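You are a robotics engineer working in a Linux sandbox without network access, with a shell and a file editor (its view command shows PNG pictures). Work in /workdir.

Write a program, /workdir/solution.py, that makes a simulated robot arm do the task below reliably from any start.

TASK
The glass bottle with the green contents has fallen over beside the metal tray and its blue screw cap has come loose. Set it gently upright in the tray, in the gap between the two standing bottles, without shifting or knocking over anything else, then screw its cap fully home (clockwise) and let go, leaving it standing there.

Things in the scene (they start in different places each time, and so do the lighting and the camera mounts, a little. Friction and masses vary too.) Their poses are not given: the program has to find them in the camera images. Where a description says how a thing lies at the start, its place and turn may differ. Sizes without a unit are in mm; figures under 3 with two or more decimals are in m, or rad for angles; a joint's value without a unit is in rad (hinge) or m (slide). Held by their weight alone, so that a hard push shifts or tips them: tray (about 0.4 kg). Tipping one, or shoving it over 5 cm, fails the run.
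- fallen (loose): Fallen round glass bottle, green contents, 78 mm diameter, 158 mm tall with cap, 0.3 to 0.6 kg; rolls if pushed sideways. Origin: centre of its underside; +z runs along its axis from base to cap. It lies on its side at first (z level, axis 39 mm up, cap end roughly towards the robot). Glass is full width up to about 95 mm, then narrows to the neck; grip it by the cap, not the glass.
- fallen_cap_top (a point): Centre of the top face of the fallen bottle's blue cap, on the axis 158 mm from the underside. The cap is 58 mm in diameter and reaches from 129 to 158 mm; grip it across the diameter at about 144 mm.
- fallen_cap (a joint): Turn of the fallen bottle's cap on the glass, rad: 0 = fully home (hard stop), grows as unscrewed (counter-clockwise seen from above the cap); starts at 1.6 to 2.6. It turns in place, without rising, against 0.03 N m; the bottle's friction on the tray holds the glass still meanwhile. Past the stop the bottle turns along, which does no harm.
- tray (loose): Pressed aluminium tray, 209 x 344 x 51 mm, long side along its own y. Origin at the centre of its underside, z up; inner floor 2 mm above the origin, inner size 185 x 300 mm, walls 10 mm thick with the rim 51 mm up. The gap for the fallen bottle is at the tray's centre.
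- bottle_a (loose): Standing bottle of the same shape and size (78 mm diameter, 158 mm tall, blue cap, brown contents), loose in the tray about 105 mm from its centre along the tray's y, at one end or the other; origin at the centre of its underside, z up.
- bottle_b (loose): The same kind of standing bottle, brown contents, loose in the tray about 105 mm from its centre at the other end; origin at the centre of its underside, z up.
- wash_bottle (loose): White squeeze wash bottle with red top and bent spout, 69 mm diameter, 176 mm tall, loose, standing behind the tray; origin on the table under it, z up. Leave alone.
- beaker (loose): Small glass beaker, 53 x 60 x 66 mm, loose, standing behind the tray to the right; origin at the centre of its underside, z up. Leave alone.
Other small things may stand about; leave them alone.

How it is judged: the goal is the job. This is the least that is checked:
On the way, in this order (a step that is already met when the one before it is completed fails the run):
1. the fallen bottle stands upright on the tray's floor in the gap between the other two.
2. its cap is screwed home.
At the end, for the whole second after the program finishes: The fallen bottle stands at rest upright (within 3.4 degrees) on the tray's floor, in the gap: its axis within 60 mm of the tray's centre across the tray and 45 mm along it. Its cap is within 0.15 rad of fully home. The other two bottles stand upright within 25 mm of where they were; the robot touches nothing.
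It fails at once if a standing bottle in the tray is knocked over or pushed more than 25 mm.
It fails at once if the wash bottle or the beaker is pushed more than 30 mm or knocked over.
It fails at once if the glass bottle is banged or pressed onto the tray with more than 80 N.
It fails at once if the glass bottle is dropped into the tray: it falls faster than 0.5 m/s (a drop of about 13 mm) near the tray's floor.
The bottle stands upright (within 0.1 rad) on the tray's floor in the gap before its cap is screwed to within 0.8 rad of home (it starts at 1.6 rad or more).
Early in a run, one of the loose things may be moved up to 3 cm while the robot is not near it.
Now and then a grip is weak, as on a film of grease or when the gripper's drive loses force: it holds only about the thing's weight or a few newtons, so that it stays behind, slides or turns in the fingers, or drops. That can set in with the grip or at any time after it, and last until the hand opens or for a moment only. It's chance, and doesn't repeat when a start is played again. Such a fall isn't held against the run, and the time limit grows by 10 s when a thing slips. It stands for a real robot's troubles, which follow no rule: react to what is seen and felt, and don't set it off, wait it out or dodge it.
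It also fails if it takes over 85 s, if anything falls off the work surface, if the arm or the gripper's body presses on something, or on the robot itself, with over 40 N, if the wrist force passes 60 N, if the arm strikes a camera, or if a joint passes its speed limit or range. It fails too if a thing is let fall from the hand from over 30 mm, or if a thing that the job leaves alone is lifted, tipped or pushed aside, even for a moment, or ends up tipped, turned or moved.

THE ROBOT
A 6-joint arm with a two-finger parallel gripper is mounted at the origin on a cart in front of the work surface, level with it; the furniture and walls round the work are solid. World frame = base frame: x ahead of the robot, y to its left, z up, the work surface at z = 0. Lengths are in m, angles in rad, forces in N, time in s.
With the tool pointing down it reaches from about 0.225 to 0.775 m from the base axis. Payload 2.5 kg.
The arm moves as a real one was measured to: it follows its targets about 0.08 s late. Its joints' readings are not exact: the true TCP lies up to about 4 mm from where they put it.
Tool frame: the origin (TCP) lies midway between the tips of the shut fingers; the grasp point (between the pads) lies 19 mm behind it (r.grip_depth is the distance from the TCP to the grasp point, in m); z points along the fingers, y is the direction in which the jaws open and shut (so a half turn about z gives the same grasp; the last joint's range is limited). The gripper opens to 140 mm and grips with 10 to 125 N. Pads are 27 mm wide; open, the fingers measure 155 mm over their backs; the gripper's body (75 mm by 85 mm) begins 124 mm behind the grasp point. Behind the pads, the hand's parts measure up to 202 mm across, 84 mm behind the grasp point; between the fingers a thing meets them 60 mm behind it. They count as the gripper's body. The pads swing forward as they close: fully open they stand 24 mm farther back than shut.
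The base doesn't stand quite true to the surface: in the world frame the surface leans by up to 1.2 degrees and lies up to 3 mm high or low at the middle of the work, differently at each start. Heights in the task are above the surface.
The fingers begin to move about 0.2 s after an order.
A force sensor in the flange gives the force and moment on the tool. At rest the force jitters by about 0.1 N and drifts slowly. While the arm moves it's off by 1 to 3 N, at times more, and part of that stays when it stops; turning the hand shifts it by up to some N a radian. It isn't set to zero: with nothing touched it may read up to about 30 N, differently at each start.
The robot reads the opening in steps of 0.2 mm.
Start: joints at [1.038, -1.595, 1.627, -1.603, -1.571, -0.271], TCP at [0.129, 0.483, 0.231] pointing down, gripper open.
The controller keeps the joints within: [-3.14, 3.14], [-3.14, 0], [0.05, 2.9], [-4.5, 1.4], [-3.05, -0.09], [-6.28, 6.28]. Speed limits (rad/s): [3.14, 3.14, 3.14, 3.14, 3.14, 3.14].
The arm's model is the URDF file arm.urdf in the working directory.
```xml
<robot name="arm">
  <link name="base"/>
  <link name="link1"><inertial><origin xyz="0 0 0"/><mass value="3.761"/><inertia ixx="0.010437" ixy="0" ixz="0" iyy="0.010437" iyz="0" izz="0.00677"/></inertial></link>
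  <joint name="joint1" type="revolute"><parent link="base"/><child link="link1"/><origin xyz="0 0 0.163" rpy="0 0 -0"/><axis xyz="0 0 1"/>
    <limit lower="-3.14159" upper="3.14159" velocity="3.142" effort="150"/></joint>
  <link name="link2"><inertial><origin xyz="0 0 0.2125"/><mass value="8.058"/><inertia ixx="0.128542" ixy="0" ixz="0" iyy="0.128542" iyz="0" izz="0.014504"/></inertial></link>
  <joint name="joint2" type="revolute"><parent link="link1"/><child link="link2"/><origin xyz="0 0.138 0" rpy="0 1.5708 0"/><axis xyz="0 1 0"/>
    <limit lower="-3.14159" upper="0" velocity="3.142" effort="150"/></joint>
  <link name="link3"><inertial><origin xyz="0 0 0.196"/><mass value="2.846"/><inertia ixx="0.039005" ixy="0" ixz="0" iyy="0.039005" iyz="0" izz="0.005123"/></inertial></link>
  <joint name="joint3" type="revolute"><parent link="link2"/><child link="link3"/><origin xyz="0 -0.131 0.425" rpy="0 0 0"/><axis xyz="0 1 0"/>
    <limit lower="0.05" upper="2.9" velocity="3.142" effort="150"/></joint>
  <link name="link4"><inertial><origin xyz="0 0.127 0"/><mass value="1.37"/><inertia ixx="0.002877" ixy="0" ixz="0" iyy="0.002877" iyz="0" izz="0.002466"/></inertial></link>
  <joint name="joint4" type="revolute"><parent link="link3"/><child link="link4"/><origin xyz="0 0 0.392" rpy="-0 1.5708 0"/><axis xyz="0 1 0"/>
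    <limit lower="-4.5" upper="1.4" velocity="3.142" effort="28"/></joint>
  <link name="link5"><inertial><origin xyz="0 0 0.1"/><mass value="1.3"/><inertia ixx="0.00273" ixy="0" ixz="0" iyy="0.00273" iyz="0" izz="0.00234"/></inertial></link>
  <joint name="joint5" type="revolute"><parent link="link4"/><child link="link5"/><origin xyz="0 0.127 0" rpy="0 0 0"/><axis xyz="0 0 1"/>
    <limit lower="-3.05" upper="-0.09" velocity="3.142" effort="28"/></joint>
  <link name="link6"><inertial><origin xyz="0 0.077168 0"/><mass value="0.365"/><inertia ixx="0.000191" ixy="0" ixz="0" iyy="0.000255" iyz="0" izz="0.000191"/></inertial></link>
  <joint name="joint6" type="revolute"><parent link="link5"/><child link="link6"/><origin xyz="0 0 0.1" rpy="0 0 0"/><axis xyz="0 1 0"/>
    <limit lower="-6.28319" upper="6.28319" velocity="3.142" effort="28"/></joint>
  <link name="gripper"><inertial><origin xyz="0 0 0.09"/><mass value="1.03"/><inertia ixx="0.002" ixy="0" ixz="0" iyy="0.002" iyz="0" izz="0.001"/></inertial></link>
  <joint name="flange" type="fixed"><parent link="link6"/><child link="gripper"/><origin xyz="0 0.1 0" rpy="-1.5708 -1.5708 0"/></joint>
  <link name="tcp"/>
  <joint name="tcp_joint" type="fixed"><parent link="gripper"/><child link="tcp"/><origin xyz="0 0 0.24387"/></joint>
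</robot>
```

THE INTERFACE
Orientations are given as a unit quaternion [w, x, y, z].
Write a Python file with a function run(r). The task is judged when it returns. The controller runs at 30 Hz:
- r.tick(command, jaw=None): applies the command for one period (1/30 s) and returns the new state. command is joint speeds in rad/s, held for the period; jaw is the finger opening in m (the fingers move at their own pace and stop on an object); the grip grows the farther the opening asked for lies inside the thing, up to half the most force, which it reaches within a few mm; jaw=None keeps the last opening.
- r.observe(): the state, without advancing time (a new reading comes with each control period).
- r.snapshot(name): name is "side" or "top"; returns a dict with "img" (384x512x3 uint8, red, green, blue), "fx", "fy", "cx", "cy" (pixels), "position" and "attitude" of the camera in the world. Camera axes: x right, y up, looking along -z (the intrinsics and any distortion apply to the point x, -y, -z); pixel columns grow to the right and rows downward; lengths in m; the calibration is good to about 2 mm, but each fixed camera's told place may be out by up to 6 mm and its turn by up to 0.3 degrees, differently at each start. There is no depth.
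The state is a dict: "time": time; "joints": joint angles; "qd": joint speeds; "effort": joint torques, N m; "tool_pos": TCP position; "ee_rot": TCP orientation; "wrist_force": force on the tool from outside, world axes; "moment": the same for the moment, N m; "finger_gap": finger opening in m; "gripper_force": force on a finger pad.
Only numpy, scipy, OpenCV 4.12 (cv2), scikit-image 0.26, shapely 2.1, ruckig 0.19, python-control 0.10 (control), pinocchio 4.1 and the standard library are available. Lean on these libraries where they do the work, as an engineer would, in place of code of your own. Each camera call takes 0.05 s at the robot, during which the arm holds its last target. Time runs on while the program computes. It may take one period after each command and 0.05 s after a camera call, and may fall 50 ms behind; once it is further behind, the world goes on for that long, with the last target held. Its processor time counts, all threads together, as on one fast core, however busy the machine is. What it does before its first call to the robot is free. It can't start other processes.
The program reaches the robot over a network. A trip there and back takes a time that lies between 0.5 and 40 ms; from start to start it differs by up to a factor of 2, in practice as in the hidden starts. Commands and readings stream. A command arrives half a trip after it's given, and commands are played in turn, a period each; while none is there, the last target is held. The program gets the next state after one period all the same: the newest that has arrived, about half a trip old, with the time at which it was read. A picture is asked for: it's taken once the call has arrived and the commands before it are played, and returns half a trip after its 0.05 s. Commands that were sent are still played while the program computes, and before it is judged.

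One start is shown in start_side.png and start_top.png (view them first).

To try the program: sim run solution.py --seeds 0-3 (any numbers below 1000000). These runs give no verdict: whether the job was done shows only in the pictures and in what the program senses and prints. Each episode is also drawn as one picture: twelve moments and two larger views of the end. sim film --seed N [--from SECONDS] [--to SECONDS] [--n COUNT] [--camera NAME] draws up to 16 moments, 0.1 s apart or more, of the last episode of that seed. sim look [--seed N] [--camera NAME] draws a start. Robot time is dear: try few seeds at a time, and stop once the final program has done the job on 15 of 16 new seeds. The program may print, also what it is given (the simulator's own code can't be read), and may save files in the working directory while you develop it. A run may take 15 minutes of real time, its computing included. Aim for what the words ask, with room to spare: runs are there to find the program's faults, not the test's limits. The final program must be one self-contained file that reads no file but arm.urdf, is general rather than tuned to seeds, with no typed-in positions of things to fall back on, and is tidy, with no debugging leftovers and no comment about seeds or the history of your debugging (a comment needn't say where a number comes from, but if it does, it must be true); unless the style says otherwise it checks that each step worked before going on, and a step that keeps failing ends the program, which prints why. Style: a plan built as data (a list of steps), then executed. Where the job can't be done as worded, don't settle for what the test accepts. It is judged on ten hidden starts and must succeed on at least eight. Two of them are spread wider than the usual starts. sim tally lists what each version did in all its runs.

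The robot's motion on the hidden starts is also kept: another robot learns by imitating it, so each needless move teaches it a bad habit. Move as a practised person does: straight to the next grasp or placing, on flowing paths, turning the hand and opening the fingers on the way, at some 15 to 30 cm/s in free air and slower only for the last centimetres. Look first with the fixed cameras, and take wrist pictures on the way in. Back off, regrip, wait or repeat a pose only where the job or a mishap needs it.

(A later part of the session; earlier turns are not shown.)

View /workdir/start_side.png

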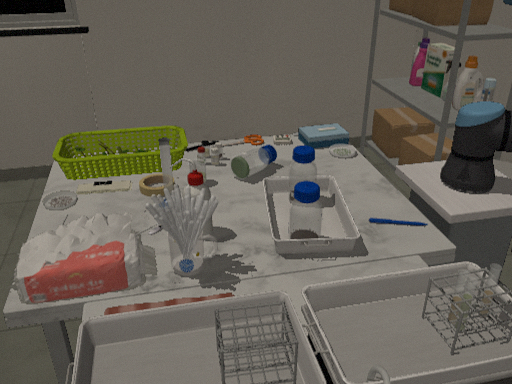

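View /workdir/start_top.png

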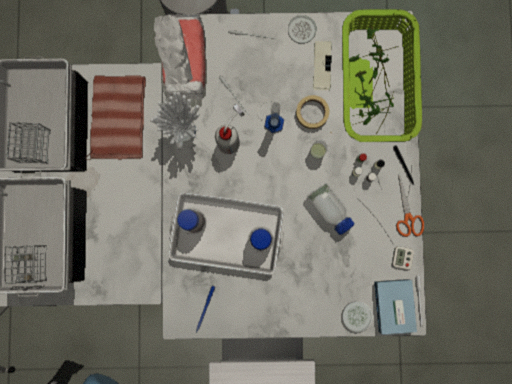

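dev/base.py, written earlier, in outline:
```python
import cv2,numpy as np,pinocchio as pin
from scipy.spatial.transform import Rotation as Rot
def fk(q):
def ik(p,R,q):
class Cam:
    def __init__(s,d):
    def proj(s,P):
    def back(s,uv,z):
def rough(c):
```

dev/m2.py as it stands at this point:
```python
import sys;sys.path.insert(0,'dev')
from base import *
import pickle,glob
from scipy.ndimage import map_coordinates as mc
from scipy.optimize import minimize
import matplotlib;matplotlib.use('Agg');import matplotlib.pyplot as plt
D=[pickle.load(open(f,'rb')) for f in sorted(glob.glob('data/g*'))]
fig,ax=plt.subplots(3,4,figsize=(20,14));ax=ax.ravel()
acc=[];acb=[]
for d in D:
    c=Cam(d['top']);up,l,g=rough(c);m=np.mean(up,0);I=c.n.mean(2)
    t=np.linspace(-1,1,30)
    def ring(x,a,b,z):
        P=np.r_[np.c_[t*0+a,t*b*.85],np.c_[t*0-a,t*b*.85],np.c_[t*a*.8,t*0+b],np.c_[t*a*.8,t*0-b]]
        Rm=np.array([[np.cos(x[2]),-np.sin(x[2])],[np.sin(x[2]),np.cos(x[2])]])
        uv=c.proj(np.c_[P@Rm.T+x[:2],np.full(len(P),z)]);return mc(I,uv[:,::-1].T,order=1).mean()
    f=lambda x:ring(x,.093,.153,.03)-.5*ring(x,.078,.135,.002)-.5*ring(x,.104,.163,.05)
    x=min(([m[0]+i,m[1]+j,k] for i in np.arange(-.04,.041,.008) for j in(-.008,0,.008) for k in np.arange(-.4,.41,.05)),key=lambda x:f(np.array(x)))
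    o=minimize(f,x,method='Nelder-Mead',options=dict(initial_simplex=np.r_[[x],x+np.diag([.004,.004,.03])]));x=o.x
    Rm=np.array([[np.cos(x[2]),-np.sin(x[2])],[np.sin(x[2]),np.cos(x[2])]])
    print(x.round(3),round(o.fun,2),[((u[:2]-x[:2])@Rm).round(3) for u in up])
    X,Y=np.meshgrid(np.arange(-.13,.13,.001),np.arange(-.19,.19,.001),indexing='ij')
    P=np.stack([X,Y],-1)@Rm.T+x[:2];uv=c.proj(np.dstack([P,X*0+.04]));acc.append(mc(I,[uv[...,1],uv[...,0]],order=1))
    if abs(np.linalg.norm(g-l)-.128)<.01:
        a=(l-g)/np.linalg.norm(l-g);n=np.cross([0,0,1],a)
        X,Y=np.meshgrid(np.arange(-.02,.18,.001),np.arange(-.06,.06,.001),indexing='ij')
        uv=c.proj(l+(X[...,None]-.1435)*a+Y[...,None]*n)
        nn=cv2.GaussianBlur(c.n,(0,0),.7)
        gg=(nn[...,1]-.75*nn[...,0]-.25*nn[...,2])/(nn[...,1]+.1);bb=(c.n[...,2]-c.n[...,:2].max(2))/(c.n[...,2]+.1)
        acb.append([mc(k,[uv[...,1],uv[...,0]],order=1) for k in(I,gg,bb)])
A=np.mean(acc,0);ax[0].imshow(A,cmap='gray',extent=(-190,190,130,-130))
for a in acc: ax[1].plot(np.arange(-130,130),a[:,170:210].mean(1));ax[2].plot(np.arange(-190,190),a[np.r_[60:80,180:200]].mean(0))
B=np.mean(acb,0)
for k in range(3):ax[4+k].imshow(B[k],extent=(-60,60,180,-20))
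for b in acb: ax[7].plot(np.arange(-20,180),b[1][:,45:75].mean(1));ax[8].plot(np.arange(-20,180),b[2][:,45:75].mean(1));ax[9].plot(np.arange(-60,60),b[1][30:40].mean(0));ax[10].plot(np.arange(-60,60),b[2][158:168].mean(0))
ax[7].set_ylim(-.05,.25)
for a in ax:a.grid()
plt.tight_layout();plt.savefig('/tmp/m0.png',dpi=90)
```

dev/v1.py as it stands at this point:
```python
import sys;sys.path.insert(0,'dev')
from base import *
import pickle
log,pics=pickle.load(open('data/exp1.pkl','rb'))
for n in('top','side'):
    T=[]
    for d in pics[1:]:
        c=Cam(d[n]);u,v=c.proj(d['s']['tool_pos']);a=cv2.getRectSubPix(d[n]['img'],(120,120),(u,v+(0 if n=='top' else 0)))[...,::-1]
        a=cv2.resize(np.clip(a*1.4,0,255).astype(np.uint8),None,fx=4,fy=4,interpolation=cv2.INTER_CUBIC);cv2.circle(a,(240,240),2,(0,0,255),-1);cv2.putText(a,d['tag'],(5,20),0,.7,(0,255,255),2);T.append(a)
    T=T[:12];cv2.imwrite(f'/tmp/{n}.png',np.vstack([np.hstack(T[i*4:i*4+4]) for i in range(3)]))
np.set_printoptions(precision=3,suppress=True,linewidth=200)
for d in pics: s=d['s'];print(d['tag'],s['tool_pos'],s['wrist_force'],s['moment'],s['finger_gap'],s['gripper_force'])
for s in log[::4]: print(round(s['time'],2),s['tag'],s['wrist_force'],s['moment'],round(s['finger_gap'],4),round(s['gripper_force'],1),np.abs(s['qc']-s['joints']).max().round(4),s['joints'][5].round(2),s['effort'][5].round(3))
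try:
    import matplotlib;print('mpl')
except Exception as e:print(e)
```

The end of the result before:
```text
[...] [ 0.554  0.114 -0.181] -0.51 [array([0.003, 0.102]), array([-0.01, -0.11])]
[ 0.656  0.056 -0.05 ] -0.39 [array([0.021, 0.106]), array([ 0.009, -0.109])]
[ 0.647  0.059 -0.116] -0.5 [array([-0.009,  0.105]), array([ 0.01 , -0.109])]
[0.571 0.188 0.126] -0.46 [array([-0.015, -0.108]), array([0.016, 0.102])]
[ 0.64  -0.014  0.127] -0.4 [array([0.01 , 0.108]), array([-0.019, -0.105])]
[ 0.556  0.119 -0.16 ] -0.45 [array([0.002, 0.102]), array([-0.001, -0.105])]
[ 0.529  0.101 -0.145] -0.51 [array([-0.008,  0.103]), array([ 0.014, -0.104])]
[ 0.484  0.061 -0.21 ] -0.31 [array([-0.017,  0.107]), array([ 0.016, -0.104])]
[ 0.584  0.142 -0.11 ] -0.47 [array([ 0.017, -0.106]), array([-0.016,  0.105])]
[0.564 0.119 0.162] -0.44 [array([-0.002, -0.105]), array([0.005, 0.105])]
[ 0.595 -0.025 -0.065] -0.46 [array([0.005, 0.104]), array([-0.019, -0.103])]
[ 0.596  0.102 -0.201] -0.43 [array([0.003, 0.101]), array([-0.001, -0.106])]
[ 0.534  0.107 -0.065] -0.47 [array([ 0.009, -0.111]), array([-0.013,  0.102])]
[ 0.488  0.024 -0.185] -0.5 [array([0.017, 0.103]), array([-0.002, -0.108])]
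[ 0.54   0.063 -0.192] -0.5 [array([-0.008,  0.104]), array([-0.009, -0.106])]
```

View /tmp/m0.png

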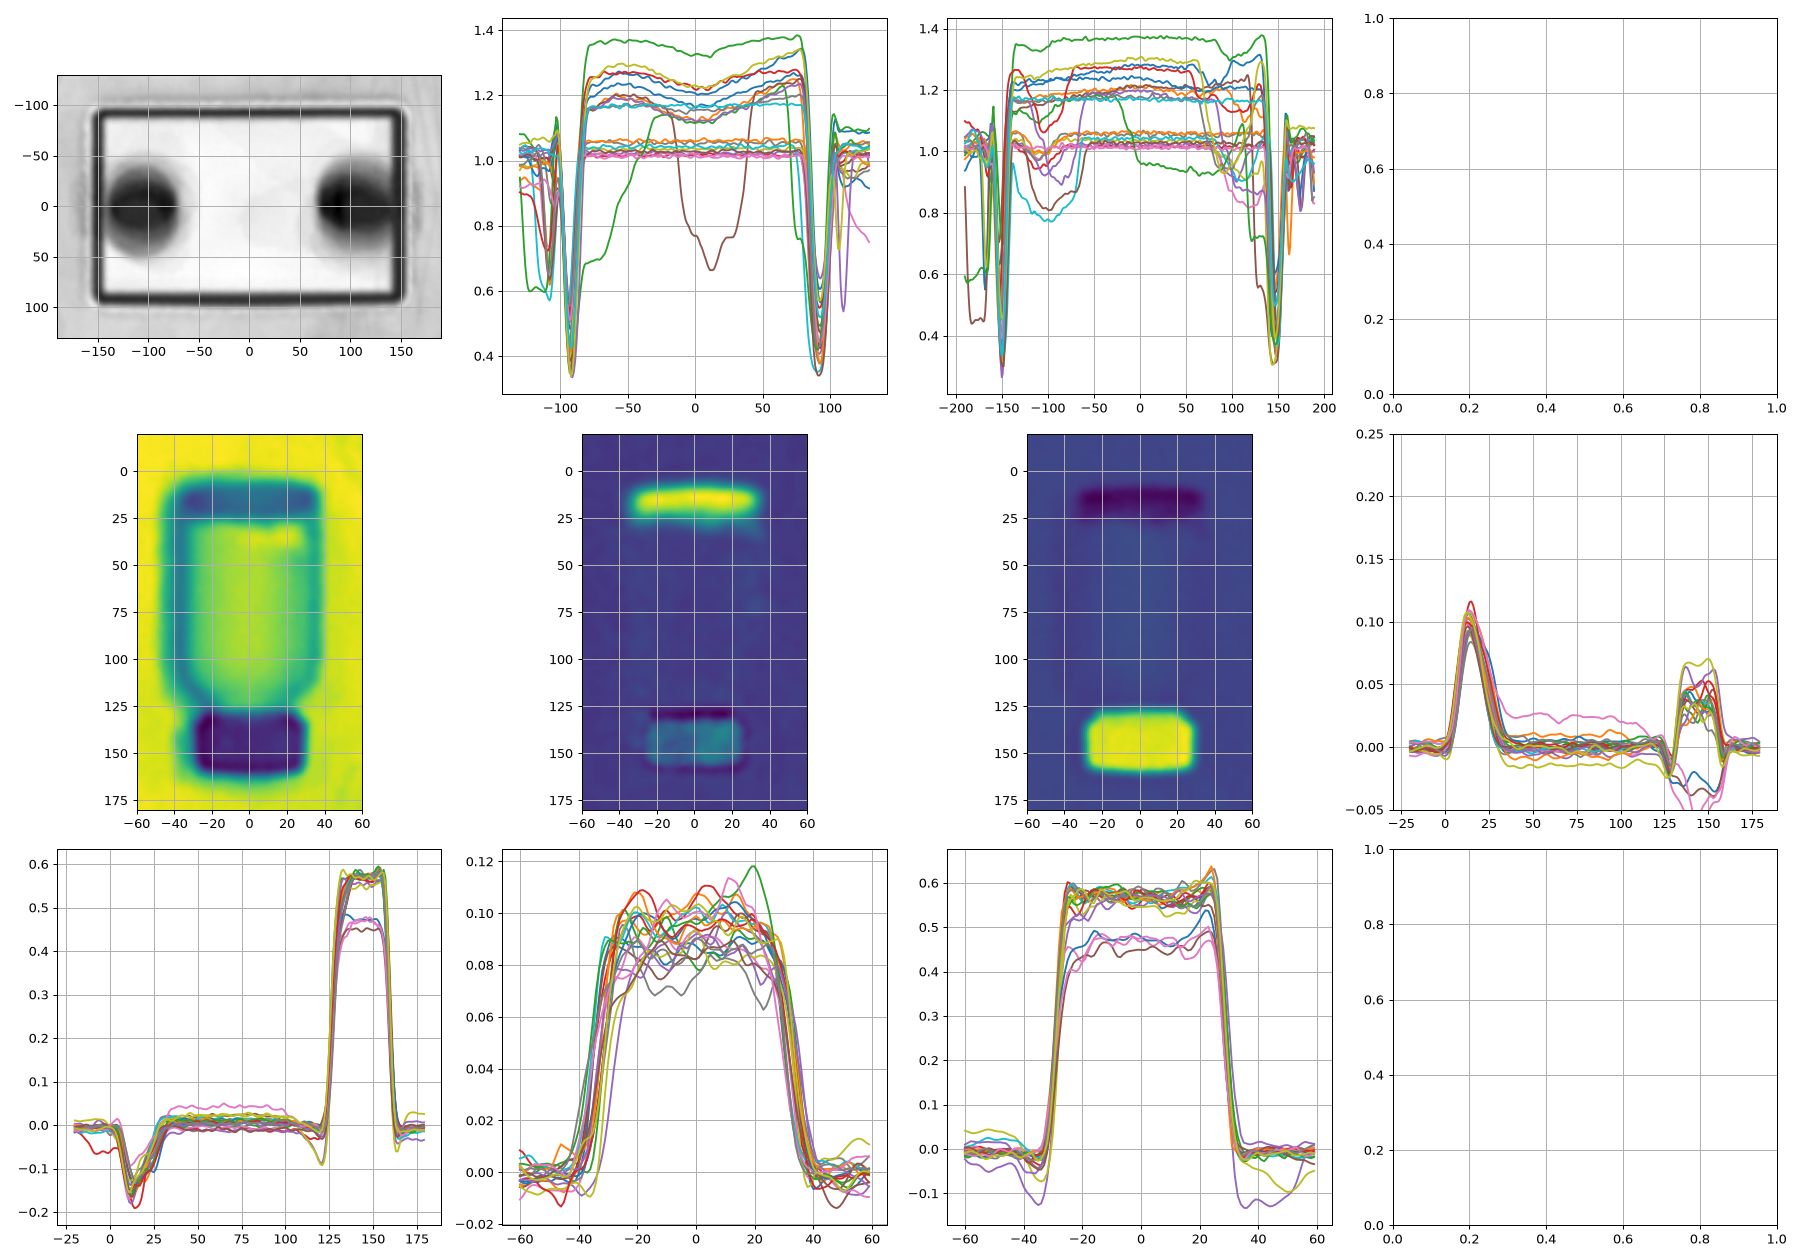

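```bash
cd /workdir; cat > solution.py <<'E'
"""Stand the fallen bottle in the tray, between the other two, and screw its cap home.

The hand takes the lying cap at a slant, so that half a turn of the wrist brings the
bottle upright. It sets the bottle down by feel, swings over the cap and turns it until
the stop is felt. Things are found by fitting their outlines to colour in the pictures,
and the fingers, seen in the same pictures, correct the cameras' calibration.
"""
from collections import Counter, deque
from dataclasses import dataclass
from functools import cached_property
from itertools import combinations, product
from typing import Callable

import cv2
import numpy as np
import pinocchio as pin
import ruckig
from scipy.interpolate import BSpline, CubicSpline
from scipy.ndimage import map_coordinates
from scipy.optimize import minimize
from scipy.spatial.transform import Rotation

DT = 1 / 30
UP = np.array([0.0, 0.0, 1.0])

# Bottles: radii, and heights above the underside.
GLASS_RADIUS, SHOULDER = 0.039, 0.115
CAP_RADIUS, CAP_BOTTOM, CAP_TOP = 0.029, 0.129, 0.158
CAP_MIDDLE = (CAP_BOTTOM + CAP_TOP) / 2
CONTENTS_RADIUS, CONTENTS_BOTTOM, CONTENTS_TOP = 0.033, 0.009, 0.022
MOST_UNSCREWED = 2.6

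# Tray: half sizes (across, along) and heights.
TRAY_INNER, TRAY_OUTER = np.array([0.0925, 0.150]), np.array([0.105, 0.172])
TRAY_FLOOR, TRAY_RIM = 0.002, 0.051
STANDING_CAP = TRAY_FLOOR + CAP_MIDDLE
GAP_REACH = np.array([0.045, 0.030])   # a bottle this near the tray's centre is in the gap

# Hand.
GRIP_DEPTH, PAD_HALF_WIDTH, PAD_THICKNESS = 0.0188, 0.0135, 0.0075
JAW_REACH, JAW_LOOSE, JAW_GRIP = 0.092, 0.080, 0.040
GRIP_SLANTS = np.radians([50, 55, 45, 60, 65])   # between the fingers and the bottle's axis

# The part of the joint ranges used here: the arm stays clear of itself inside it.
JOINT_LOW = np.array([-2.6, -2.25, 0.35, -4.3, -2.7, -6.1])
JOINT_HIGH = np.array([2.6, -0.3, 2.72, 0.0, -0.45, 6.1])

FREE_SPEED, CARRY_SPEED, TOUCH_SPEED = 0.30, 0.22, 0.02   # m/s
TURN_SPEED, SCREW_SPEED = 1.8, 1.3                        # rad/s
HOVER = 0.08           # the hand takes its close look this far short of the cap
CARRY_HEIGHT = 0.078   # of the bottle's underside
FLOOR_DOUBT = 0.014    # the tray's floor is felt for within this of where it should be
BUMP_FORCE, TOUCH_FORCE, SCREW_PRESS = 14.0, 3.0, 7.0     # N
STOP_TORQUE = 0.05     # rise in torque that marks the cap's stop, N m
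MAX_FAILURES = 4


class StepFailed(Exception):
    """A step did not do what it was for; the message says why."""


# ---------------------------------------------------------------- geometry

def unit(v):
    return v / np.linalg.norm(v)


def level(heading):
    """The horizontal unit vector with this heading."""
    return np.array([np.cos(heading), np.sin(heading), 0.0])


def heading_of(v):
    return np.arctan2(v[1], v[0])


def angle_between(a, b):
    return np.arctan2(np.linalg.norm(np.cross(a, b)), a @ b)


def frame(y, z):
    return np.column_stack([np.cross(y, z), y, z])


def rings(radius, heights, count=16):
    """Points on circles round the z axis."""
    t = np.linspace(0, 2 * np.pi, count, endpoint=False)
    return np.array([(radius * np.cos(a), radius * np.sin(a), h) for h in heights for a in t])


# A bottle's parts, about the middle of its cap.
CAP = rings(CAP_RADIUS, np.array([CAP_BOTTOM, CAP_TOP]) - CAP_MIDDLE)
CONTENTS = rings(CONTENTS_RADIUS, np.array([CONTENTS_BOTTOM, CONTENTS_TOP]) - CAP_MIDDLE)
GLASS = rings(GLASS_RADIUS, np.linspace(0, SHOULDER, 4) - CAP_MIDDLE)


@dataclass
class Bottle:
    cap: np.ndarray    # middle of the cap
    axis: np.ndarray   # from base to cap

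    def put(self, part):
        side = unit(np.cross(self.axis, np.eye(3)[np.argmin(np.abs(self.axis))]))
        return self.cap + part @ frame(side, self.axis).T

    def moved(self, pose):
        return Bottle(pose.act(self.cap), pose.rotation @ self.axis)

    @property
    def tilt(self):
        return angle_between(self.axis, UP)


@dataclass
class Tray:
    centre: np.ndarray
    heading: float     # of its short side, away from the robot

    @property
    def axes(self):
        return frame(level(self.heading + np.pi / 2), UP)

    def local(self, points):
        return ((points - self.centre) @ self.axes)[..., :2]


def fingertip(opening):
    """How far the tips stand ahead of the grasp point: the pads swing on 0.1 m links."""
    return GRIP_DEPTH - 0.1 + np.sqrt(0.1**2 - (opening / 2 - 0.005)**2)


def pad_end(opening, side, grow=0.0):
    """Corners of the last 3 cm of one pad, in the hand's frame."""
    tip = fingertip(opening)
    return np.array(list(product(
        (-PAD_HALF_WIDTH - grow, PAD_HALF_WIDTH + grow),
        (side * (opening / 2 - grow), side * (opening / 2 + PAD_THICKNESS + grow)),
        (tip - 0.03, tip + grow))))


def hand_points(opening):
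    """Points on the outside of the fingers, the gripper's body and the wrist."""
    half, tip = opening / 2, fingertip(opening)
    corners = [(PAD_HALF_WIDTH, half + PAD_THICKNESS, tip),
               (PAD_HALF_WIDTH, half + 0.012, tip - 0.04),
               (0.019, half + 0.031, tip - 0.07),
               (0.019, 0.066, -0.145)]
    edge = np.vstack([np.linspace(a, b, 5) for a, b in zip(corners, corners[1:])])
    fingers = [edge * (x, y, 1) for x in (-1, 1) for y in (-1, 1)]
    return np.vstack(fingers + [rings(0.045, np.linspace(-0.124, -0.36, 7), 8)])


# ---------------------------------------------------------------- seeing

class View:
    """One picture, as evidence (-1 to 1) that a pixel shows a cap, contents or a finger."""

    def __init__(self, shot, shift):
        self.focal = np.array([shot["fx"], shot["fy"]])
        self.middle = np.array([shot["cx"], shot["cy"]])
        self.shift = shift
        self.position = np.asarray(shot["position"])
        attitude = Rotation.from_quat(shot["attitude"], scalar_first=True)
        self.axes = attitude.as_matrix() * (1, -1, -1)

        # White is what most of the lit work surface looks like.
        image = shot["img"].astype(np.float32)
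        rows, columns = image.shape[:2]
        sample = image[rows // 3:2 * rows // 3:3, columns // 3:3 * columns // 4:3].reshape(-1, 3)
        brightness = sample.sum(axis=1)
        white = np.median(sample[brightness >= np.percentile(brightness, 40)], axis=0)
        self.rgb = [plane / w for plane, w in zip(cv2.split(image), white)]

        red, green, blue = self.rgb
        self.value = np.maximum(np.maximum(red, green), blue)
        self.blueness = (blue - np.maximum(red, green)) / (blue + 0.1)

    @staticmethod
    def _summed(evidence):
        return np.cumsum(evidence, axis=1) - evidence / 2

    @cached_property
    def finger(self):
        return self._summed(np.clip((0.36 - self.value) / 0.2, -1, 1))

    @cached_property
    def cap(self):
        evidence = np.clip((self.blueness - 0.27) / 0.2, -1, 1)
        return self._summed(np.where(self.value < 0.3, 0, evidence))

    @cached_property
    def contents(self):
        red, green, blue = (cv2.GaussianBlur(plane, (0, 0), 0.7) for plane in self.rgb)
        greenness = (green - np.maximum(0.75 * red + 0.25 * blue, blue)) / (green + 0.1)
        evidence = np.clip((greenness - 0.025) / 0.05, -0.5, 1)
        return self._summed(np.where((self.value < 0.3) | (self.blueness > 0.2), 0, evidence))

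    def project(self, points):
        local = (points - self.position) @ self.axes
        return local[..., :2] / local[..., 2:] * self.focal + self.middle + self.shift

    def point_at(self, pixel, height):
        ray = self.axes @ np.append((pixel - self.middle - self.shift) / self.focal, 1)
        return self.position + ray * (height - self.position[2]) / ray[2]

    def outline(self, points):
        return cv2.convexHull(self.project(points).astype(np.float32))[:, 0]

    def area(self, points):
        return cv2.contourArea(self.outline(points))

    def total(self, summed, points, offsets=np.zeros(2)):
        """Evidence inside a convex body's outline (Green's theorem), for each pixel offset."""
        corners = self.outline(points)
        edges = np.concatenate([corners[1:], corners[:1]]) - corners
        samples = corners + np.array([0.1, 0.3, 0.5, 0.7, 0.9])[:, None, None] * edges
        samples = samples + offsets[..., None, None, :]
        values = map_coordinates(summed, [samples[..., 1], samples[..., 0]], order=1, mode="nearest")
        return values.mean(axis=-2) @ edges[:, 1]

    def cover(self, summed, points):
        return self.total(summed, points) / self.area(points)

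    def blue_patches(self):
        """Centres and areas of the cap-coloured patches."""
        _, _, stats, centres = cv2.connectedComponentsWithStats((self.blueness > 0.27).astype(np.uint8))
        return [(c, a) for c, a in zip(centres[1:], stats[1:, cv2.CC_STAT_AREA]) if a > 60]

    def register(self, hand, opening):
        """Shift the picture so that the fingers appear where the arm says they are."""
        def placed(side, grow):
            return hand.translation + pad_end(opening, side, grow) @ hand.rotation.T

        def match(offsets):
            return sum(2 * self.total(self.finger, placed(side, 0), offsets)
                       - self.total(self.finger, placed(side, 0.005), offsets) for side in (-1, 1))

        best = np.zeros(2)
        for step, count in ((1.0, 7), (0.2, 4)):
            offsets = best + step * np.array(list(product(range(-count, count + 1), repeat=2)))
            scores = match(offsets)
            best = offsets[np.argmax(scores)]
        seen = min(self.total(self.finger, placed(side, 0), best) / self.area(placed(side, 0))
                   for side in (-1, 1))
        quality = scores.max() / sum(self.area(placed(side, 0.005)) for side in (-1, 1))
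        if seen > 0.2 and quality > 0.6:
            self.shift = self.shift + best


def maximise(score, start, steps):
    """Climb from start; steps gives each parameter's scale."""
    start, steps = np.asarray(start, float), np.asarray(steps)
    simplex = np.vstack([np.zeros(len(start)), np.eye(len(start))])
    result = minimize(lambda x: -score(start + x * steps), simplex[0], method="Nelder-Mead",
                      options=dict(initial_simplex=simplex, xatol=0.06, fatol=np.inf, maxfev=90))
    return start + result.x * steps


def bottle_score(views, bottle):
    cap, contents = bottle.put(CAP), bottle.put(CONTENTS)
    return sum(v.total(v.cap, cap) + v.total(v.contents, contents) for v in views)


def standing_bottles(top):
    """The bottles whose caps show as whole discs."""
    found = []
    for pixel, area in top.blue_patches():
        bottle = Bottle(top.point_at(pixel, STANDING_CAP), UP)
        cap = bottle.put(CAP)
        if 0.8 < area / top.area(cap) < 1.25 and top.cover(top.cap, cap) > 0.6:
            found.append(bottle)
    return found


def lying_bottle(top):
    """The best match for a cap on its side with green contents behind it, or None."""
    def lying(x):
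        return Bottle(np.array([x[0], x[1], GLASS_RADIUS]), level(x[2]))

    def score(x):
        return bottle_score([top], lying(x))

    found = []
    for pixel, area in top.blue_patches():
        x, y, _ = top.point_at(pixel, GLASS_RADIUS)
        if not 0.55 < area / top.area(lying((x, y, 0)).put(CAP)) < 1.35:
            continue
        guess = max(((x, y, h) for h in np.radians(np.arange(0, 360, 12))), key=score)
        fit = maximise(score, guess, (0.002, 0.002, 0.06))
        bottle = lying(fit)
        if (top.cover(top.cap, bottle.put(CAP)) > 0.5
                and top.cover(top.contents, bottle.put(CONTENTS)) > 0.3):
            found.append((score(fit), bottle))
    return max(found, key=lambda item: item[0])[1] if found else None


def fit_tray(top, pair):
    """The tray round two standing bottles: a dark wall between a bright floor and rim."""
    t = np.linspace(-0.8, 0.8, 20)
    outline = np.vstack([np.column_stack(side) for s in (-1, 1)
                         for side in ((t, np.full_like(t, s)), (np.full_like(t, s), t))])
    bands = np.array([np.column_stack([outline * (TRAY_INNER + out), np.full(len(outline), z)])
                      for out, z in ((-0.015, TRAY_FLOOR), (0.0, 0.03), (0.012, TRAY_RIM))])
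    brightness = np.clip(top.value, 0.3, 1.1)

    def score(poses):
        x, y, h = np.moveaxis(np.asarray(poses), -1, 0)[..., None, None]
        a, b, z = np.moveaxis(bands, -1, 0)
        points = np.stack(np.broadcast_arrays(x + a * np.cos(h) - b * np.sin(h),
                                              y + a * np.sin(h) + b * np.cos(h), z), axis=-1)
        pixels = top.project(points)
        values = map_coordinates(brightness, [pixels[..., 1], pixels[..., 0]], order=1)
        floor, wall, rim = np.moveaxis(values, -2, 0)
        return (np.minimum(floor, rim) - wall).mean(axis=-1)

    right, left = sorted((b.cap for b in pair), key=lambda cap: cap[1])
    around = Tray((left + right) / 2, heading_of(left - right) - np.pi / 2)
    guesses = [(*(around.centre + around.axes @ (across, along, 0))[:2], around.heading + turn)
               for across, along, turn in product(np.linspace(-0.04, 0.04, 11),
                                                  np.linspace(-0.016, 0.016, 3),
                                                  np.linspace(-0.36, 0.36, 13))]
    fit = maximise(score, guesses[np.argmax(score(guesses))], (0.004, 0.006, 0.03))
    return Tray(np.array([fit[0], fit[1], 0.0]), fit[2]) if score(fit) > 0.12 else None


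def fit_held_bottle(views, hand, held):
    """How the bottle sits between the pads, where it can only slide and pivot."""
    def in_hand(x):
        return Bottle(np.array([x[0], 0, x[1]]), np.array([np.sin(x[2]), 0, np.cos(x[2])]))

    def score(x):
        return bottle_score(views, in_hand(x).moved(hand))

    def cap_score(x):
        cap = in_hand((*x, angle)).moved(hand).put(CAP)
        return sum(v.total(v.cap, cap) for v in views)

    angle = np.arctan2(held.axis[0], held.axis[2])
    place = maximise(cap_score, held.cap[[0, 2]], (0.005, 0.005))
    guess = max(((*place, angle + turn) for turn in np.linspace(-2.0, 2.0, 33)), key=score)
    bottle = in_hand(maximise(score, guess, (0.002, 0.002, 0.05)))
    cap = bottle.moved(hand).put(CAP)
    return bottle if max(v.cover(v.cap, cap) for v in views) > 0.3 else None


# ---------------------------------------------------------------- moving

class Kinematics:
    """Poses here are those of the hand's frame: the tool frame, moved to the grasp point."""

    def __init__(self):
        self.model = pin.buildModelFromUrdf("arm.urdf")
        tcp = self.model.frames[self.model.getFrameId("tcp")]
        placement = tcp.placement * pin.SE3(np.eye(3), -GRIP_DEPTH * UP)
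        self.hand = self.model.addFrame(
            pin.Frame("hand", tcp.parentJoint, placement, pin.FrameType.OP_FRAME))
        self.data = self.model.createData()

    def pose(self, q):
        pin.forwardKinematics(self.model, self.data, q)
        return pin.updateFramePlacement(self.model, self.data, self.hand).copy()

    def wrist(self, q):
        pin.forwardKinematics(self.model, self.data, q)
        return [self.data.oMi[joint].translation.copy() for joint in (4, 5)]

    def solve(self, pose, q):
        """Joint angles for the pose, going on from q; None if there are none."""
        for _ in range(25):
            now = self.pose(q)
            error = np.concatenate([pose.translation - now.translation,
                                    pin.log3(pose.rotation @ now.rotation.T)])
            if error @ error < 1e-10:
                return q
            jacobian = pin.computeFrameJacobian(self.model, self.data, q, self.hand,
                                                pin.LOCAL_WORLD_ALIGNED)
            step = jacobian.T @ np.linalg.solve(jacobian @ jacobian.T + 1e-6 * np.eye(6), error)
            q = q + step * min(1.0, 0.5 / np.abs(step).max())
        return None

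    def posture(self, pose, last_joint):
        """Elbow-up joint angles for the pose, with the last joint within a half turn of last_joint."""
        swing = heading_of(pose.act(-0.325 * UP)) - 0.4
        q = np.array([swing, -1.5, 2.0, -2.1, -np.pi / 2, 0.0])
        q[5] = pin.log3(self.pose(q).rotation.T @ pose.rotation)[2]
        q = self.solve(pose, q)
        if q is None:
            return None
        q[5] = last_joint + (q[5] - last_joint + np.pi) % (2 * np.pi) - np.pi
        return q if usable(q) else None

    def track(self, poses, q):
        """A smooth joint path through the poses; None if the arm can't make one."""
        path = []
        for pose in poses:
            following = self.solve(pose, q)
            if following is None or not usable(following) or np.abs(following - q).max() > 0.6:
                return None
            q = following
            path.append(q)
        return np.array(path)


def usable(q):
    return bool(np.all(q > JOINT_LOW) and np.all(q < JOINT_HIGH))


def turn_between(start, end):
    return pin.log3(end @ start.T)


def sweep(start, controls, turn=np.zeros(3), turning=(0.0, 1.0), count=28):
    """Poses along a B-spline from start; the hand makes its turn over the given stretch."""
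    points = np.array([start.translation, *controls])
    degree = min(3, len(points) - 1)
    knots = np.r_[[0] * degree, np.linspace(0, 1, len(points) - degree + 1), [1] * degree]
    u = np.linspace(0, 1, count)
    share = np.clip((u - turning[0]) / (turning[1] - turning[0]), 0, 1)
    share = share**2 * (3 - 2 * share)
    return [pin.SE3(pin.exp3(s * turn) @ start.rotation, p)
            for s, p in zip(share, BSpline(knots, points, degree)(u))]


class Arm:
    """The robot: streams joint targets and keeps the latest readings."""

    def __init__(self, robot, kinematics):
        self.robot, self.kinematics = robot, kinematics
        self.state = robot.observe()
        self.target = np.array(self.state["joints"])
        self.jaw = self.state["finger_gap"]
        self.forces = deque([self.state["wrist_force"]] * 16, maxlen=16)

    @property
    def pose(self):
        return self.kinematics.pose(self.target)

    @property
    def opening(self):
        return self.state["finger_gap"]

    @property
    def holding(self):
        return self.jaw == JAW_GRIP and self.opening > 2 * CAP_RADIUS - 0.012

    @property
    def force_change(self):
        """The force now less that of a moment ago, which takes out the sensor's drift."""
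        forces = np.array(self.forces)
        return forces[-2:].mean(axis=0) - forces[:8].mean(axis=0)

    def tick(self, q):
        speeds = np.clip((q - self.target) / DT, -2.6, 2.6)
        self.state = self.robot.tick(speeds, jaw=self.jaw)
        self.target = self.target + speeds * DT
        self.forces.append(self.state["wrist_force"])

    def wait(self, seconds, until=lambda: False):
        for _ in range(round(seconds / DT)):
            self.tick(self.target)
            if until():
                break

    def open(self, opening):
        self.jaw = opening
        self.wait(1.2, until=lambda: self.opening > opening - 0.004)

    def halt(self):
        """Take back the part of the motion that the arm has not made yet."""
        self.tick(np.array(self.state["joints"]))

    def bumped(self):
        return "the hand ran into something" if np.linalg.norm(self.force_change) > BUMP_FORCE else None

    def follow(self, path, speed, end_speed=None, slow_length=0.0, watch=lambda: None):
        """Run a joint path. Ends early and returns what watch() says, if it says anything."""
        points = np.array([self.kinematics.pose(q).translation for q in path])
        lengths = np.linalg.norm(np.diff(points, axis=0), axis=1)
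        to_go = np.cumsum(lengths[::-1])[::-1] - lengths / 2
        slowing = (end_speed or speed)**2 + 0.8 * np.maximum(to_go - slow_length, 0)
        travel = lengths / np.minimum(speed, np.sqrt(slowing))
        turning = np.linalg.norm(np.diff(path, axis=0), ord=4, axis=1) / TURN_SPEED
        times = np.r_[0, np.cumsum((travel**4 + turning**4)**0.25 + 1e-4)]
        spline = CubicSpline(times, path)

        # The path's own clock is eased in and out.
        easing, clock, ticked = ruckig.Ruckig(1, DT), ruckig.InputParameter(1), ruckig.OutputParameter(1)
        clock.target_position = [times[-1]]
        clock.max_velocity, clock.max_acceleration, clock.max_jerk = [1.0], [3.5], [20.0]
        while True:
            result = easing.update(clock, ticked)
            ticked.pass_to_input(clock)
            self.tick(spline(min(ticked.new_position[0], times[-1])))
            alarm = self.bumped() or watch()
            if alarm or result != ruckig.Result.Working:
                return alarm

    def go(self, path, speed, **options):
        alarm = self.follow(path, speed, **options)
        if alarm:
            raise StepFailed(alarm)


# ---------------------------------------------------------------- what is known

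class Job:
    """The robot and what it knows of the scene."""

    def __init__(self, robot):
        self.kinematics = Kinematics()
        self.arm = Arm(robot, self.kinematics)
        self.home = self.arm.target.copy()
        self.shifts = {"top": np.zeros(2), "side": np.zeros(2)}
        self.tray = None
        self.neighbours = []
        self.bottle = None   # in the world, while it is not held
        self.held = None     # in the hand's frame, while it is

    def look(self, *cameras, at_hand=True):
        """Take pictures, and follow the tray and the standing bottles in the one from the top."""
        views = [View(self.arm.robot.snapshot(name), self.shifts[name]) for name in cameras]
        for name, view in zip(cameras, views):
            if at_hand:
                view.register(self.arm.pose, self.arm.opening)
            self.shifts[name] = view.shift
        standing = standing_bottles(views[0])
        if self.tray is None:
            self._find_tray(views[0], standing)
        else:
            self._follow_tray(views[0], standing)
        return views

    def _find_tray(self, top, standing):
        for pair in combinations(standing, 2):
            if 0.15 < np.linalg.norm(pair[0].cap - pair[1].cap) < 0.27:
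                self.tray, self.neighbours = fit_tray(top, pair), list(pair)
                if self.tray:
                    return
        raise StepFailed("no tray with two standing bottles in sight")

    def _follow_tray(self, top, standing):
        moves = []
        for old, new in product(self.neighbours, standing):
            if np.linalg.norm(new.cap - old.cap) < 0.055:
                moves.append(np.linalg.norm(new.cap - old.cap))
                old.cap = new.cap
        if max(moves, default=0) > 0.002:
            self.tray = fit_tray(top, self.neighbours) or self.tray

    def find_bottle(self, top):
        others = [b for b in standing_bottles(top)
                  if all(np.linalg.norm(b.cap - n.cap) > 0.055 for n in self.neighbours)]
        return others[0] if others else lying_bottle(top)

    @property
    def gap(self):
        """On the tray's centre line, halfway between the standing bottles."""
        along = np.mean([self.tray.local(n.cap)[1] for n in self.neighbours])
        return self.tray.centre + self.tray.axes[:, 1] * np.clip(along, -0.02, 0.02)

    def in_gap(self, bottle):
        return bottle.tilt < 0.1 and bool(np.all(np.abs(self.tray.local(bottle.cap)) < GAP_REACH))

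    def distance(self, points):
        """From each point to the nearest standing bottle or tray wall."""
        height = points[..., 2]
        local = np.abs(self.tray.local(points))
        from_wall = np.maximum((local - TRAY_OUTER).max(axis=-1), (TRAY_INNER - local).min(axis=-1))
        solids = [(from_wall, TRAY_RIM)]
        for neighbour in self.neighbours:
            radial = np.linalg.norm((points - neighbour.cap)[..., :2], axis=-1)
            solids += [(radial - GLASS_RADIUS, TRAY_FLOOR + SHOULDER),
                       (radial - CAP_RADIUS, TRAY_FLOOR + CAP_TOP)]
        return np.min([np.hypot(np.maximum(beside, 0), np.maximum(height - top, 0))
                       for beside, top in solids], axis=0)

    def clearance(self, poses, opening, held=None):
        """For each pose, the room left round the hand and what it holds."""
        hand = hand_points(opening)
        body = np.vstack([hand, held.put(GLASS)]) if held else hand
        points = np.array([pose.translation + body @ pose.rotation.T for pose in poses])
        over_table = points[:, :len(hand), 2].min(axis=1) + 0.008
        return np.minimum(self.distance(points).min(axis=1), over_table)

    def route(self, poses, margin, opening, held=None, start=None):
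        """The joint path through the poses, if it is nowhere tighter than margin or its own ends."""
        room = self.clearance(poses, opening, held)
        if room.min() < min(margin, 0.8 * room[0], 0.8 * room[-1]) or room[-1] < 0.004:
            return None
        path = self.kinematics.track(poses, self.arm.target if start is None else start)
        if path is None:
            return None
        wrists = np.array([self.kinematics.wrist(q) for q in path])
        over_things = min(self.distance(wrists).min(), wrists[..., 2].min() - 0.04)
        from_base = np.linalg.norm(wrists[:, 1, :2], axis=1).min()
        return path if over_things > 0.08 and from_base > 0.18 else None


# ---------------------------------------------------------------- choosing motions

def first(options, complaint):
    for option in options:
        if option is not None:
            return option
    raise StepFailed(complaint)


def lean_headings(point):
    """Headings for a slanted hand at an upright bottle, the easiest for the arm first."""
    return heading_of(point) + np.radians([25, 40, 10, 55, 70, -5, 90, -25, 115, -50, 145, 180])


def backed_off(pose, distance):
    return pose * pin.SE3(np.eye(3), -distance * UP)


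def grasp_options(job):
    """Slanted grasps across the cap that the arm can make, each with its joint angles."""
    bottle = job.bottle
    leans = [-level(h) for h in lean_headings(bottle.cap)] if bottle.tilt < 0.1 else [UP]
    for slant, lean in product(GRIP_SLANTS, leans):
        forward = -bottle.axis * np.cos(slant) - lean * np.sin(slant)
        across = np.cross(bottle.axis, lean)
        grasps = [pin.SE3(frame(side * across, forward), bottle.cap) for side in (1, -1)]
        postures = [job.kinematics.posture(grasp, job.arm.target[5]) for grasp in grasps]
        options = [(grasp, q) for grasp, q in zip(grasps, postures) if q is not None]
        if options and job.clearance(grasps[:1], JAW_REACH)[0] > 0.008:
            yield min(options, key=lambda option: abs(option[1][5] - job.arm.target[5]))


def transfer(job, goal):
    """The lowest arc of the empty hand to the goal's joint angles that keeps well clear."""
    if goal is None:
        return None
    u = np.linspace(0, 1, 31)
    poses = [job.kinematics.pose(q) for q in np.linspace(job.arm.target, goal, len(u))]
    thirds = np.array([poses[10].translation[2], poses[20].translation[2]])
    for height in (0.0, 0.2, 0.26, 0.32, 0.38, 0.46):
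        early, late = np.maximum(height - thirds, 0)
        rise = 3 * u * (1 - u) * (early * (1 - u) + late * u)
        arc = [pin.SE3(p.rotation, p.translation + dz * UP) for p, dz in zip(poses, rise)]
        path = job.route(arc, 0.04, JAW_REACH)
        if path is not None:
            return path
    return None


def upright_rotation(held, heading):
    """The hand's rotation that has the held bottle upright and the fingers leaning that way."""
    side = -1 if held.axis[0] < 0 else 1
    across = np.array([0.0, 1.0, 0.0])
    return frame(-side * level(heading + np.pi / 2), UP) @ frame(across, held.axis).T


def hand_over(point, height, rotation, held):
    """Where the hand is when the upright bottle's underside is at this height over the point."""
    return np.array([point[0], point[1], height + CAP_MIDDLE]) - rotation @ held.cap


def way_into_gap(job, start, q, rotation):
    """Round the near side of the standing bottles, over the rim and down through floor level."""
    near_side = -job.tray.axes[:, 0]
    above = hand_over(job.gap, CARRY_HEIGHT, rotation, job.held)
    low = hand_over(job.gap, TRAY_FLOOR + FLOOR_DOUBT, rotation, job.held)
    turn = turn_between(start.rotation, rotation)
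    offset = (start.translation - above) * (1, 1, 0)
    along = offset - near_side * (offset @ near_side)
    detours = [(out, 0.0) for out in (0.10, 0.12, 0.14, 0.17)] + [(0.0, 0.0), (0.0, 0.16)]
    if np.linalg.norm(along) < 0.04:
        detours.insert(0, (0.0, 0.0))
    for out, rise in detours:
        aside = near_side * out + UP * rise
        controls = [above + 0.7 * along + aside, above + 0.15 * along + aside,
                    above + UP * rise, (above + low) / 2, low]
        poses = sweep(start, controls, turn, turning=(0.0, 0.4), count=36)
        path = job.route(poses, 0.016, 2 * CAP_RADIUS, job.held, q)
        if path is not None:
            return path
    return None


def raising_options(job):
    """Paths that bring the held bottle upright, clear of the table, with a way on into the gap."""
    start, held = job.arm.pose, job.held
    bottle = held.moved(start)
    onward = unit((job.gap - 0.16 * job.tray.axes[:, 0] - bottle.cap) * (1, 1, 0))
    nearest = min(job.neighbours, key=lambda n: np.linalg.norm(n.cap - bottle.cap))
    away = unit((bottle.cap - nearest.cap) * (1, 1, 0))
    on_table = bottle.put(GLASS)[:, 2].min() < CARRY_HEIGHT / 2
    drifts = [0.05 * onward, 0 * onward, 0.06 * away] if on_table else [0 * onward, 0.06 * away]
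    for heading, drift in product(lean_headings(job.gap), drifts):
        rotation = upright_rotation(held, heading)
        end = hand_over(bottle.cap + drift, CARRY_HEIGHT, rotation, held)
        crest = np.append(start.translation[:2], end[2])
        short = turn_between(start.rotation, rotation)
        size = np.linalg.norm(short)
        for turn in [short] + ([short * (1 - 2 * np.pi / size)] if size > 2.4 else []):
            poses = sweep(start, [(start.translation + crest) / 2, crest, end], turn,
                          turning=(0.08 if on_table else 0.0, 1.0))
            path = job.route(poses, 0.025, 2 * CAP_RADIUS, held)
            if path is not None:
                way_on = way_into_gap(job, poses[-1], path[-1], rotation)
                if way_on is not None and way_on[-1][5] < JOINT_HIGH[5] - MOST_UNSCREWED - 0.6:
                    yield path


# ---------------------------------------------------------------- the steps

def survey(job):
    """Find everything; after a mishap, let the bottle come to rest first."""
    earlier = job.bottle
    for _ in range(12):
        top, = job.look("top", at_hand=False)
        job.bottle = job.find_bottle(top)
        if job.bottle is None:
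            raise StepFailed("the bottle is not in sight")
        if earlier is None or np.linalg.norm(job.bottle.cap - earlier.cap) < 0.002:
            return
        earlier = job.bottle
        job.arm.wait(0.25)


def reach(job):
    paths = (transfer(job, job.kinematics.solve(backed_off(grasp, HOVER), q))
             for grasp, q in grasp_options(job))
    path = first(paths, "no way to reach the cap")
    job.arm.jaw = JAW_REACH
    job.arm.go(path, FREE_SPEED)
    job.arm.wait(0.1)


def aim(job):
    top, = job.look("top")
    bottle = job.find_bottle(top)
    if bottle is None or np.linalg.norm(bottle.cap - job.bottle.cap) > 0.06:
        raise StepFailed("the bottle is no longer where it was")
    job.bottle = bottle


def close_on_cap(arm):
    arm.jaw = JAW_GRIP
    arm.wait(1.0, until=lambda: arm.state["gripper_force"] > 45 or not arm.holding)
    arm.wait(0.07)
    if abs(arm.opening - 2 * CAP_RADIUS) > 0.004:
        raise StepFailed(f"the fingers closed to {arm.opening * 1000:.0f} mm, not on the cap")


def grip(job):
    start = job.arm.pose
    paths = (job.route(sweep(start, [backed_off(grasp, 0.6 * HOVER).translation,
                                     backed_off(grasp, 0.4 * HOVER).translation, grasp.translation],
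                             turn_between(start.rotation, grasp.rotation), turning=(0.0, 0.6), count=16),
                       0.008, JAW_REACH)
             for grasp, _ in grasp_options(job))
    job.arm.go(first(paths, "no way in to the cap"), 0.16, end_speed=0.06)
    close_on_cap(job.arm)
    job.held = job.bottle.moved(job.arm.pose.inverse())


def dropped(arm):
    return None if arm.holding else "the bottle slipped out of the fingers"


def raise_upright(job):
    path = first(raising_options(job), "no way to bring the bottle upright")
    job.arm.go(path, CARRY_SPEED, watch=lambda: dropped(job.arm))
    job.arm.wait(0.1)


def check_hold(job):
    hand = job.arm.pose
    held = fit_held_bottle(job.look("top", "side"), hand, job.held)
    if held is None:
        raise StepFailed("the cap is not to be seen between the fingers")
    job.held = held
    if held.moved(hand).tilt > 0.25:
        raise StepFailed("the bottle turned in the fingers")


def set_down(job):
    arm, start = job.arm, job.arm.pose
    correction = pin.Quaternion.FromTwoVectors(job.held.moved(start).axis, UP).matrix()
    path = first([way_into_gap(job, start, arm.target, correction @ start.rotation)],
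                 "no way into the gap")
    low = job.kinematics.pose(path[-1])
    feeling = sweep(low, [low.translation - 2.2 * FLOOR_DOUBT * UP], count=8)
    path = np.vstack([path, first([job.kinematics.track(feeling[1:], path[-1])], "the gap is out of reach")])

    def watch():
        near_floor = arm.pose.translation[2] < low.translation[2] + 0.002
        return dropped(arm) or ("touch" if near_floor and arm.force_change[2] > TOUCH_FORCE else None)

    alarm = arm.follow(path, CARRY_SPEED, end_speed=TOUCH_SPEED, slow_length=2.2 * FLOOR_DOUBT, watch=watch)
    job.bottle = job.held.moved(arm.pose)
    if alarm is None or not arm.holding or not job.in_gap(job.bottle) or job.bottle.cap[2] > STANDING_CAP + 0.035:
        raise StepFailed(alarm or "the tray's floor was not felt")
    arm.halt()


def release(job):
    job.arm.open(JAW_LOOSE)
    job.arm.wait(0.1)
    job.held = None
    expected = job.bottle.cap
    views = job.look("top")

    def standing(x):
        return Bottle(np.array([x[0], x[1], expected[2]]), UP)

    def score(x):
        return sum(v.total(v.cap, standing(x).put(CAP)) for v in views)

    job.bottle = standing(maximise(score, expected[:2], (0.004, 0.004)))
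    if max(v.cover(v.cap, job.bottle.put(CAP)) for v in views) < 0.5 or not job.in_gap(job.bottle):
        raise StepFailed("the bottle is not standing in the gap")


def grip_from_above(job):
    start = job.arm.pose
    rotation = frame(unit(start.rotation[:, 1] * (1, 1, 0)), -UP)
    end = job.bottle.cap + 0.003 * UP
    poses = sweep(start, [np.append(end[:2], max(end[2], start.translation[2])), end],
                  turn_between(start.rotation, rotation), count=16)
    job.arm.go(first([job.route(poses, 0.008, JAW_LOOSE)], "no way over the cap"), 0.15)


def screw_stroke(job):
    """Turn clockwise, pressing lightly so that the glass stays put. True if the stop was felt."""
    arm = job.arm
    arm.wait(0.1)
    free = np.mean(list(arm.forces)[-3:], axis=0)[2]
    close_on_cap(arm)
    start, q = arm.pose, arm.target
    end = min(3.6, JOINT_HIGH[5] - q[5])
    turned = speed = sunk = 0.0
    while turned < end - 1e-3:
        speed = min(SCREW_SPEED, speed + 5 * DT, np.sqrt(8 * (end - turned)))
        turned = min(end, turned + speed * DT)
        press = arm.state["wrist_force"][2] - free
        sunk = np.clip(sunk + 0.0004 * np.clip(SCREW_PRESS - press, -15, 15) * DT, -0.005, 0.005)
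        q = job.kinematics.solve(start * pin.SE3(pin.exp3(turned * UP), sunk * UP), q)
        arm.tick(q)
    arm.wait(0.2)
    return True


def screw(job):
    screw_stroke(job)


def withdraw(job):
    job.arm.open(JAW_LOOSE)
    start = job.arm.pose
    poses = sweep(start, [start.translation + 0.07 * UP], count=8)
    job.arm.go(first([job.kinematics.track(poses, job.arm.target)], "no way up"), 0.2)
    job.arm.wait(0.1)


def recover(job):
    """After a failed step: unless the bottle is safely in hand, let go and make room to look."""
    arm = job.arm
    arm.wait(0.1)
    if job.held and arm.holding:
        return
    job.held = None
    arm.open(JAW_REACH)
    start = arm.pose
    path = job.kinematics.track(sweep(start, [backed_off(start, HOVER).translation], count=8), arm.target)
    if path is not None and start.translation[2] < STANDING_CAP + 0.04:
        arm.follow(path, 0.2)
    arm.wait(0.1)


def clear_view(job):
    """Take the arm back to where it started, out of the cameras' way."""
    path = transfer(job, job.home) if job.tray else None
    if path is not None:
        job.arm.follow(path, FREE_SPEED)
    job.arm.wait(0.2)


@dataclass(frozen=True)
class Step:
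    name: str
    act: Callable
    remedy: Callable = recover   # what to do if it fails, before planning afresh


SURVEY = [Step("survey the table", survey, clear_view)]
APPROACH = [Step("reach for the cap", reach), Step("aim at the cap", aim)]
PICK_UP = [Step("grip the cap", grip)]
PLACE = [Step("raise the bottle upright", raise_upright), Step("check the hold", check_hold),
         Step("set it down in the gap", set_down), Step("let it stand", release)]
CLOSE = [Step("swing over the cap", grip_from_above), Step("screw the cap home", screw),
         Step("let go and withdraw", withdraw)]


def build_plan(job):
    """The steps that are left to do, as things stand."""
    if job.held:
        return PLACE + CLOSE
    if job.in_gap(job.bottle):
        return APPROACH + CLOSE
    return APPROACH + PICK_UP + PLACE + CLOSE


def execute(job, plan, failures):
    """Run the steps in order. True if all worked; if not, the failed step's remedy is applied."""
    for step in plan:
        try:
            step.act(job)
        except StepFailed as reason:
            failures[step.name] += 1
            print(f"{job.arm.state['time']:.1f} s: could not {step.name}: {reason}")
            if failures[step.name] < MAX_FAILURES:
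                step.remedy(job)
            return False
    return True


def run(r):
    job, failures = Job(r), Counter()
    while max(failures.values(), default=0) < MAX_FAILURES:
        if (job.held or execute(job, SURVEY, failures)) and execute(job, build_plan(job), failures):
            print(f"{job.arm.state['time']:.1f} s: the bottle stands in the gap with its cap home")
            return
    print(f"giving up: could not {failures.most_common(1)[0][0]} in {MAX_FAILURES} tries")
E
cat > dev/t1.py <<'E'
import sys;sys.path.insert(0,'.')
from solution import *
import pickle,glob,time
np.set_printoptions(precision=4,suppress=True,linewidth=200)
for f in sorted(glob.glob('data/g*')):
    d=pickle.load(open(f,'rb'));t=time.time();v=View(d['top'],np.zeros(2));S=standing_bottles(v);t1=time.time();T=fit_tray(v,S);t2=time.time();b=lying_bottle(v);t3=time.time()
    print(len(S),T.centre,round(T.heading,3),b.cap,np.degrees(heading_of(-b.axis)).round(1),np.array([v.cover(v.cap,b.put(CAP)),v.cover(v.contents,b.put(CONTENTS))]+[v.cover(v.cap,s.put(CAP)) for s in S]),np.diff([t,t1,t2,t3]))
log,pics=pickle.load(open('data/exp1.pkl','rb'));K=Kinematics()
for d in pics[1:]:
    o=[]
    for n in('top','side'):
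        v=View(d[n],np.zeros(2));t=time.time();v.register(K.pose(d['s']['joints']),d['s']['finger_gap']);o+=[v.shift,round(time.time()-t,3)]
    print(d['tag'],*o)
E
OMP_NUM_THREADS=1 python dev/t1.py
```

```text
2 [0.5241 0.0845 0.    ] -0.217 [ 0.4655 -0.2458  0.039 ] 12.4 [0.7758 0.8589 0.9011 0.9414] [0.03   0.0822 0.1237]
2 [0.6169 0.0671 0.    ] 0.194 [ 0.5169 -0.173   0.039 ] -15.0 [0.843  0.8664 0.9007 0.8906] [0.0122 0.0875 0.1309]
2 [0.5647 0.0257 0.    ] 0.037 [ 0.5314 -0.2279  0.039 ] -39.1 [0.7767 0.6506 0.912  0.8991] [0.0121 0.0767 0.1012]
2 [0.5708 0.0405 0.    ] -0.19 [ 0.4142 -0.2646  0.039 ] 21.8 [0.6643 0.781  0.8914 0.9117] [0.0107 0.0563 0.1039]
2 [0.6443 0.0693 0.    ] -0.099 [ 0.5012 -0.2153  0.039 ] -27.4 [0.7427 0.6859 0.8685 0.8806] [0.0093 0.0462 0.0851]
2 [0.5541 0.1142 0.    ] -0.179 [ 0.4209 -0.25    0.039 ] 30.5 [0.7325 0.7965 0.8869 0.9291] [0.0089 0.0689 0.2082]
2 [0.6561 0.0555 0.    ] -0.05 [ 0.5078 -0.1527  0.039 ] -38.1 [0.6447 0.7739 0.8116 0.8296] [0.0102 0.0763 0.061 ]
2 [0.6463 0.0587 0.    ] -0.117 [ 0.4659 -0.3021  0.039 ] 7.9 [0.8146 0.763  0.883  0.8938] [0.0128 0.0803 0.1376]
2 [0.5709 0.1861 0.    ] 0.124 [ 0.4964 -0.1077  0.039 ] -30.9 [0.7454 0.6876 0.8999 0.8454] [0.0143 0.086  0.1114]
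2 [ 0.6406 -0.0137  0.    ] 0.121 [ 0.4043 -0.2081  0.039 ] -19.4 [0.8886 0.8429 0.879  0.877 ] [0.0121 0.0845 0.1213]
2 [0.5552 0.1182 0.    ] -0.165 [ 0.4203 -0.2513  0.039 ] -48.8 [0.688  0.8224 0.8168 0.8734] [0.0144 0.0777 0.1154]
2 [0.5295 0.0999 0.    ] -0.148 [ 0.5391 -0.221   0.039 ] 3.6 [0.8345 0.782  0.8966 0.9257] [0.0092 0.0785 0.1125]
2 [0.4843 0.0625 0.    ] -0.204 [ 0.4224 -0.2578  0.039 ] -15.3 [0.859  0.8286 0.8934 0.9172] [0.0131 0.0949 0.2497]
2 [0.5836 0.1376 0.    ] -0.112 [ 0.4714 -0.192   0.039 ] 1.5 [0.6934 0.7712 0.8775 0.7966] [0.0125 0.0808 0.1517]
2 [0.5628 0.1181 0.    ] 0.166 [ 0.5439 -0.1377  0.039 ] -16.9 [0.7606 0.788  0.9123 0.8982] [0.0095 0.0709 0.1372]
2 [ 0.5951 -0.0265  0.    ] -0.067 [ 0.4911 -0.3558  0.039 ] 3.2 [0.8652 0.7685 0.9029 0.8934] [0.0142 0.0714 0.1336]
2 [0.5956 0.1014 0.    ] -0.193 [ 0.4846 -0.1683  0.039 ] -24.3 [0.6029 0.6732 0.7928 0.8529] [0.0162 0.0676 0.0479]
2 [0.5354 0.1063 0.    ] -0.058 [ 0.5238 -0.2538  0.039 ] 3.7 [0.6549 0.6499 0.8741 0.8039] [0.008  0.1358 0.0574]
2 [0.4872 0.0235 0.    ] -0.2 [ 0.5102 -0.2922  0.039 ] 19.8 [0.8046 0.8069 0.9    0.911 ] [0.016  0.0691 0.1202]
2 [0.5399 0.0621 0.    ] -0.198 [ 0.5003 -0.2841  0.039 ] -32.8 [0.7526 0.6827 0.8193 0.8973] [0.0108 0.0537 0.0865]
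hover [1.4 3.8] 0.01 [-3.2 -1.6] 0.01
at [1.8 3.4] 0.008 [0. 0.] 0.009
closed [1.8 3.2] 0.011 [0. 0.] 0.009
lifted [1.6 3.2] 0.009 [0. 0.] 0.007
rolled [2.  2.2] 0.006 [0. 0.] 0.009
over [0. 0.] 0.006 [-4.  -2.4] 0.007
above [0. 0.] 0.007 [-3.8 -2.4] 0.007
touched [0. 0.] 0.006 [0. 0.] 0.007
opened [0. 0.] 0.006 [0. 0.] 0.006
vertical [0. 0.] 0.008 [0. 0.] 0.006
closed2 [0. 0.] 0.007 [0. 0.] 0.006
screwed [0. 0.] 0.007 [0. 0.] 0.006
end [0. 0.] 0.006 [-4.4 -2.2] 0.009
```

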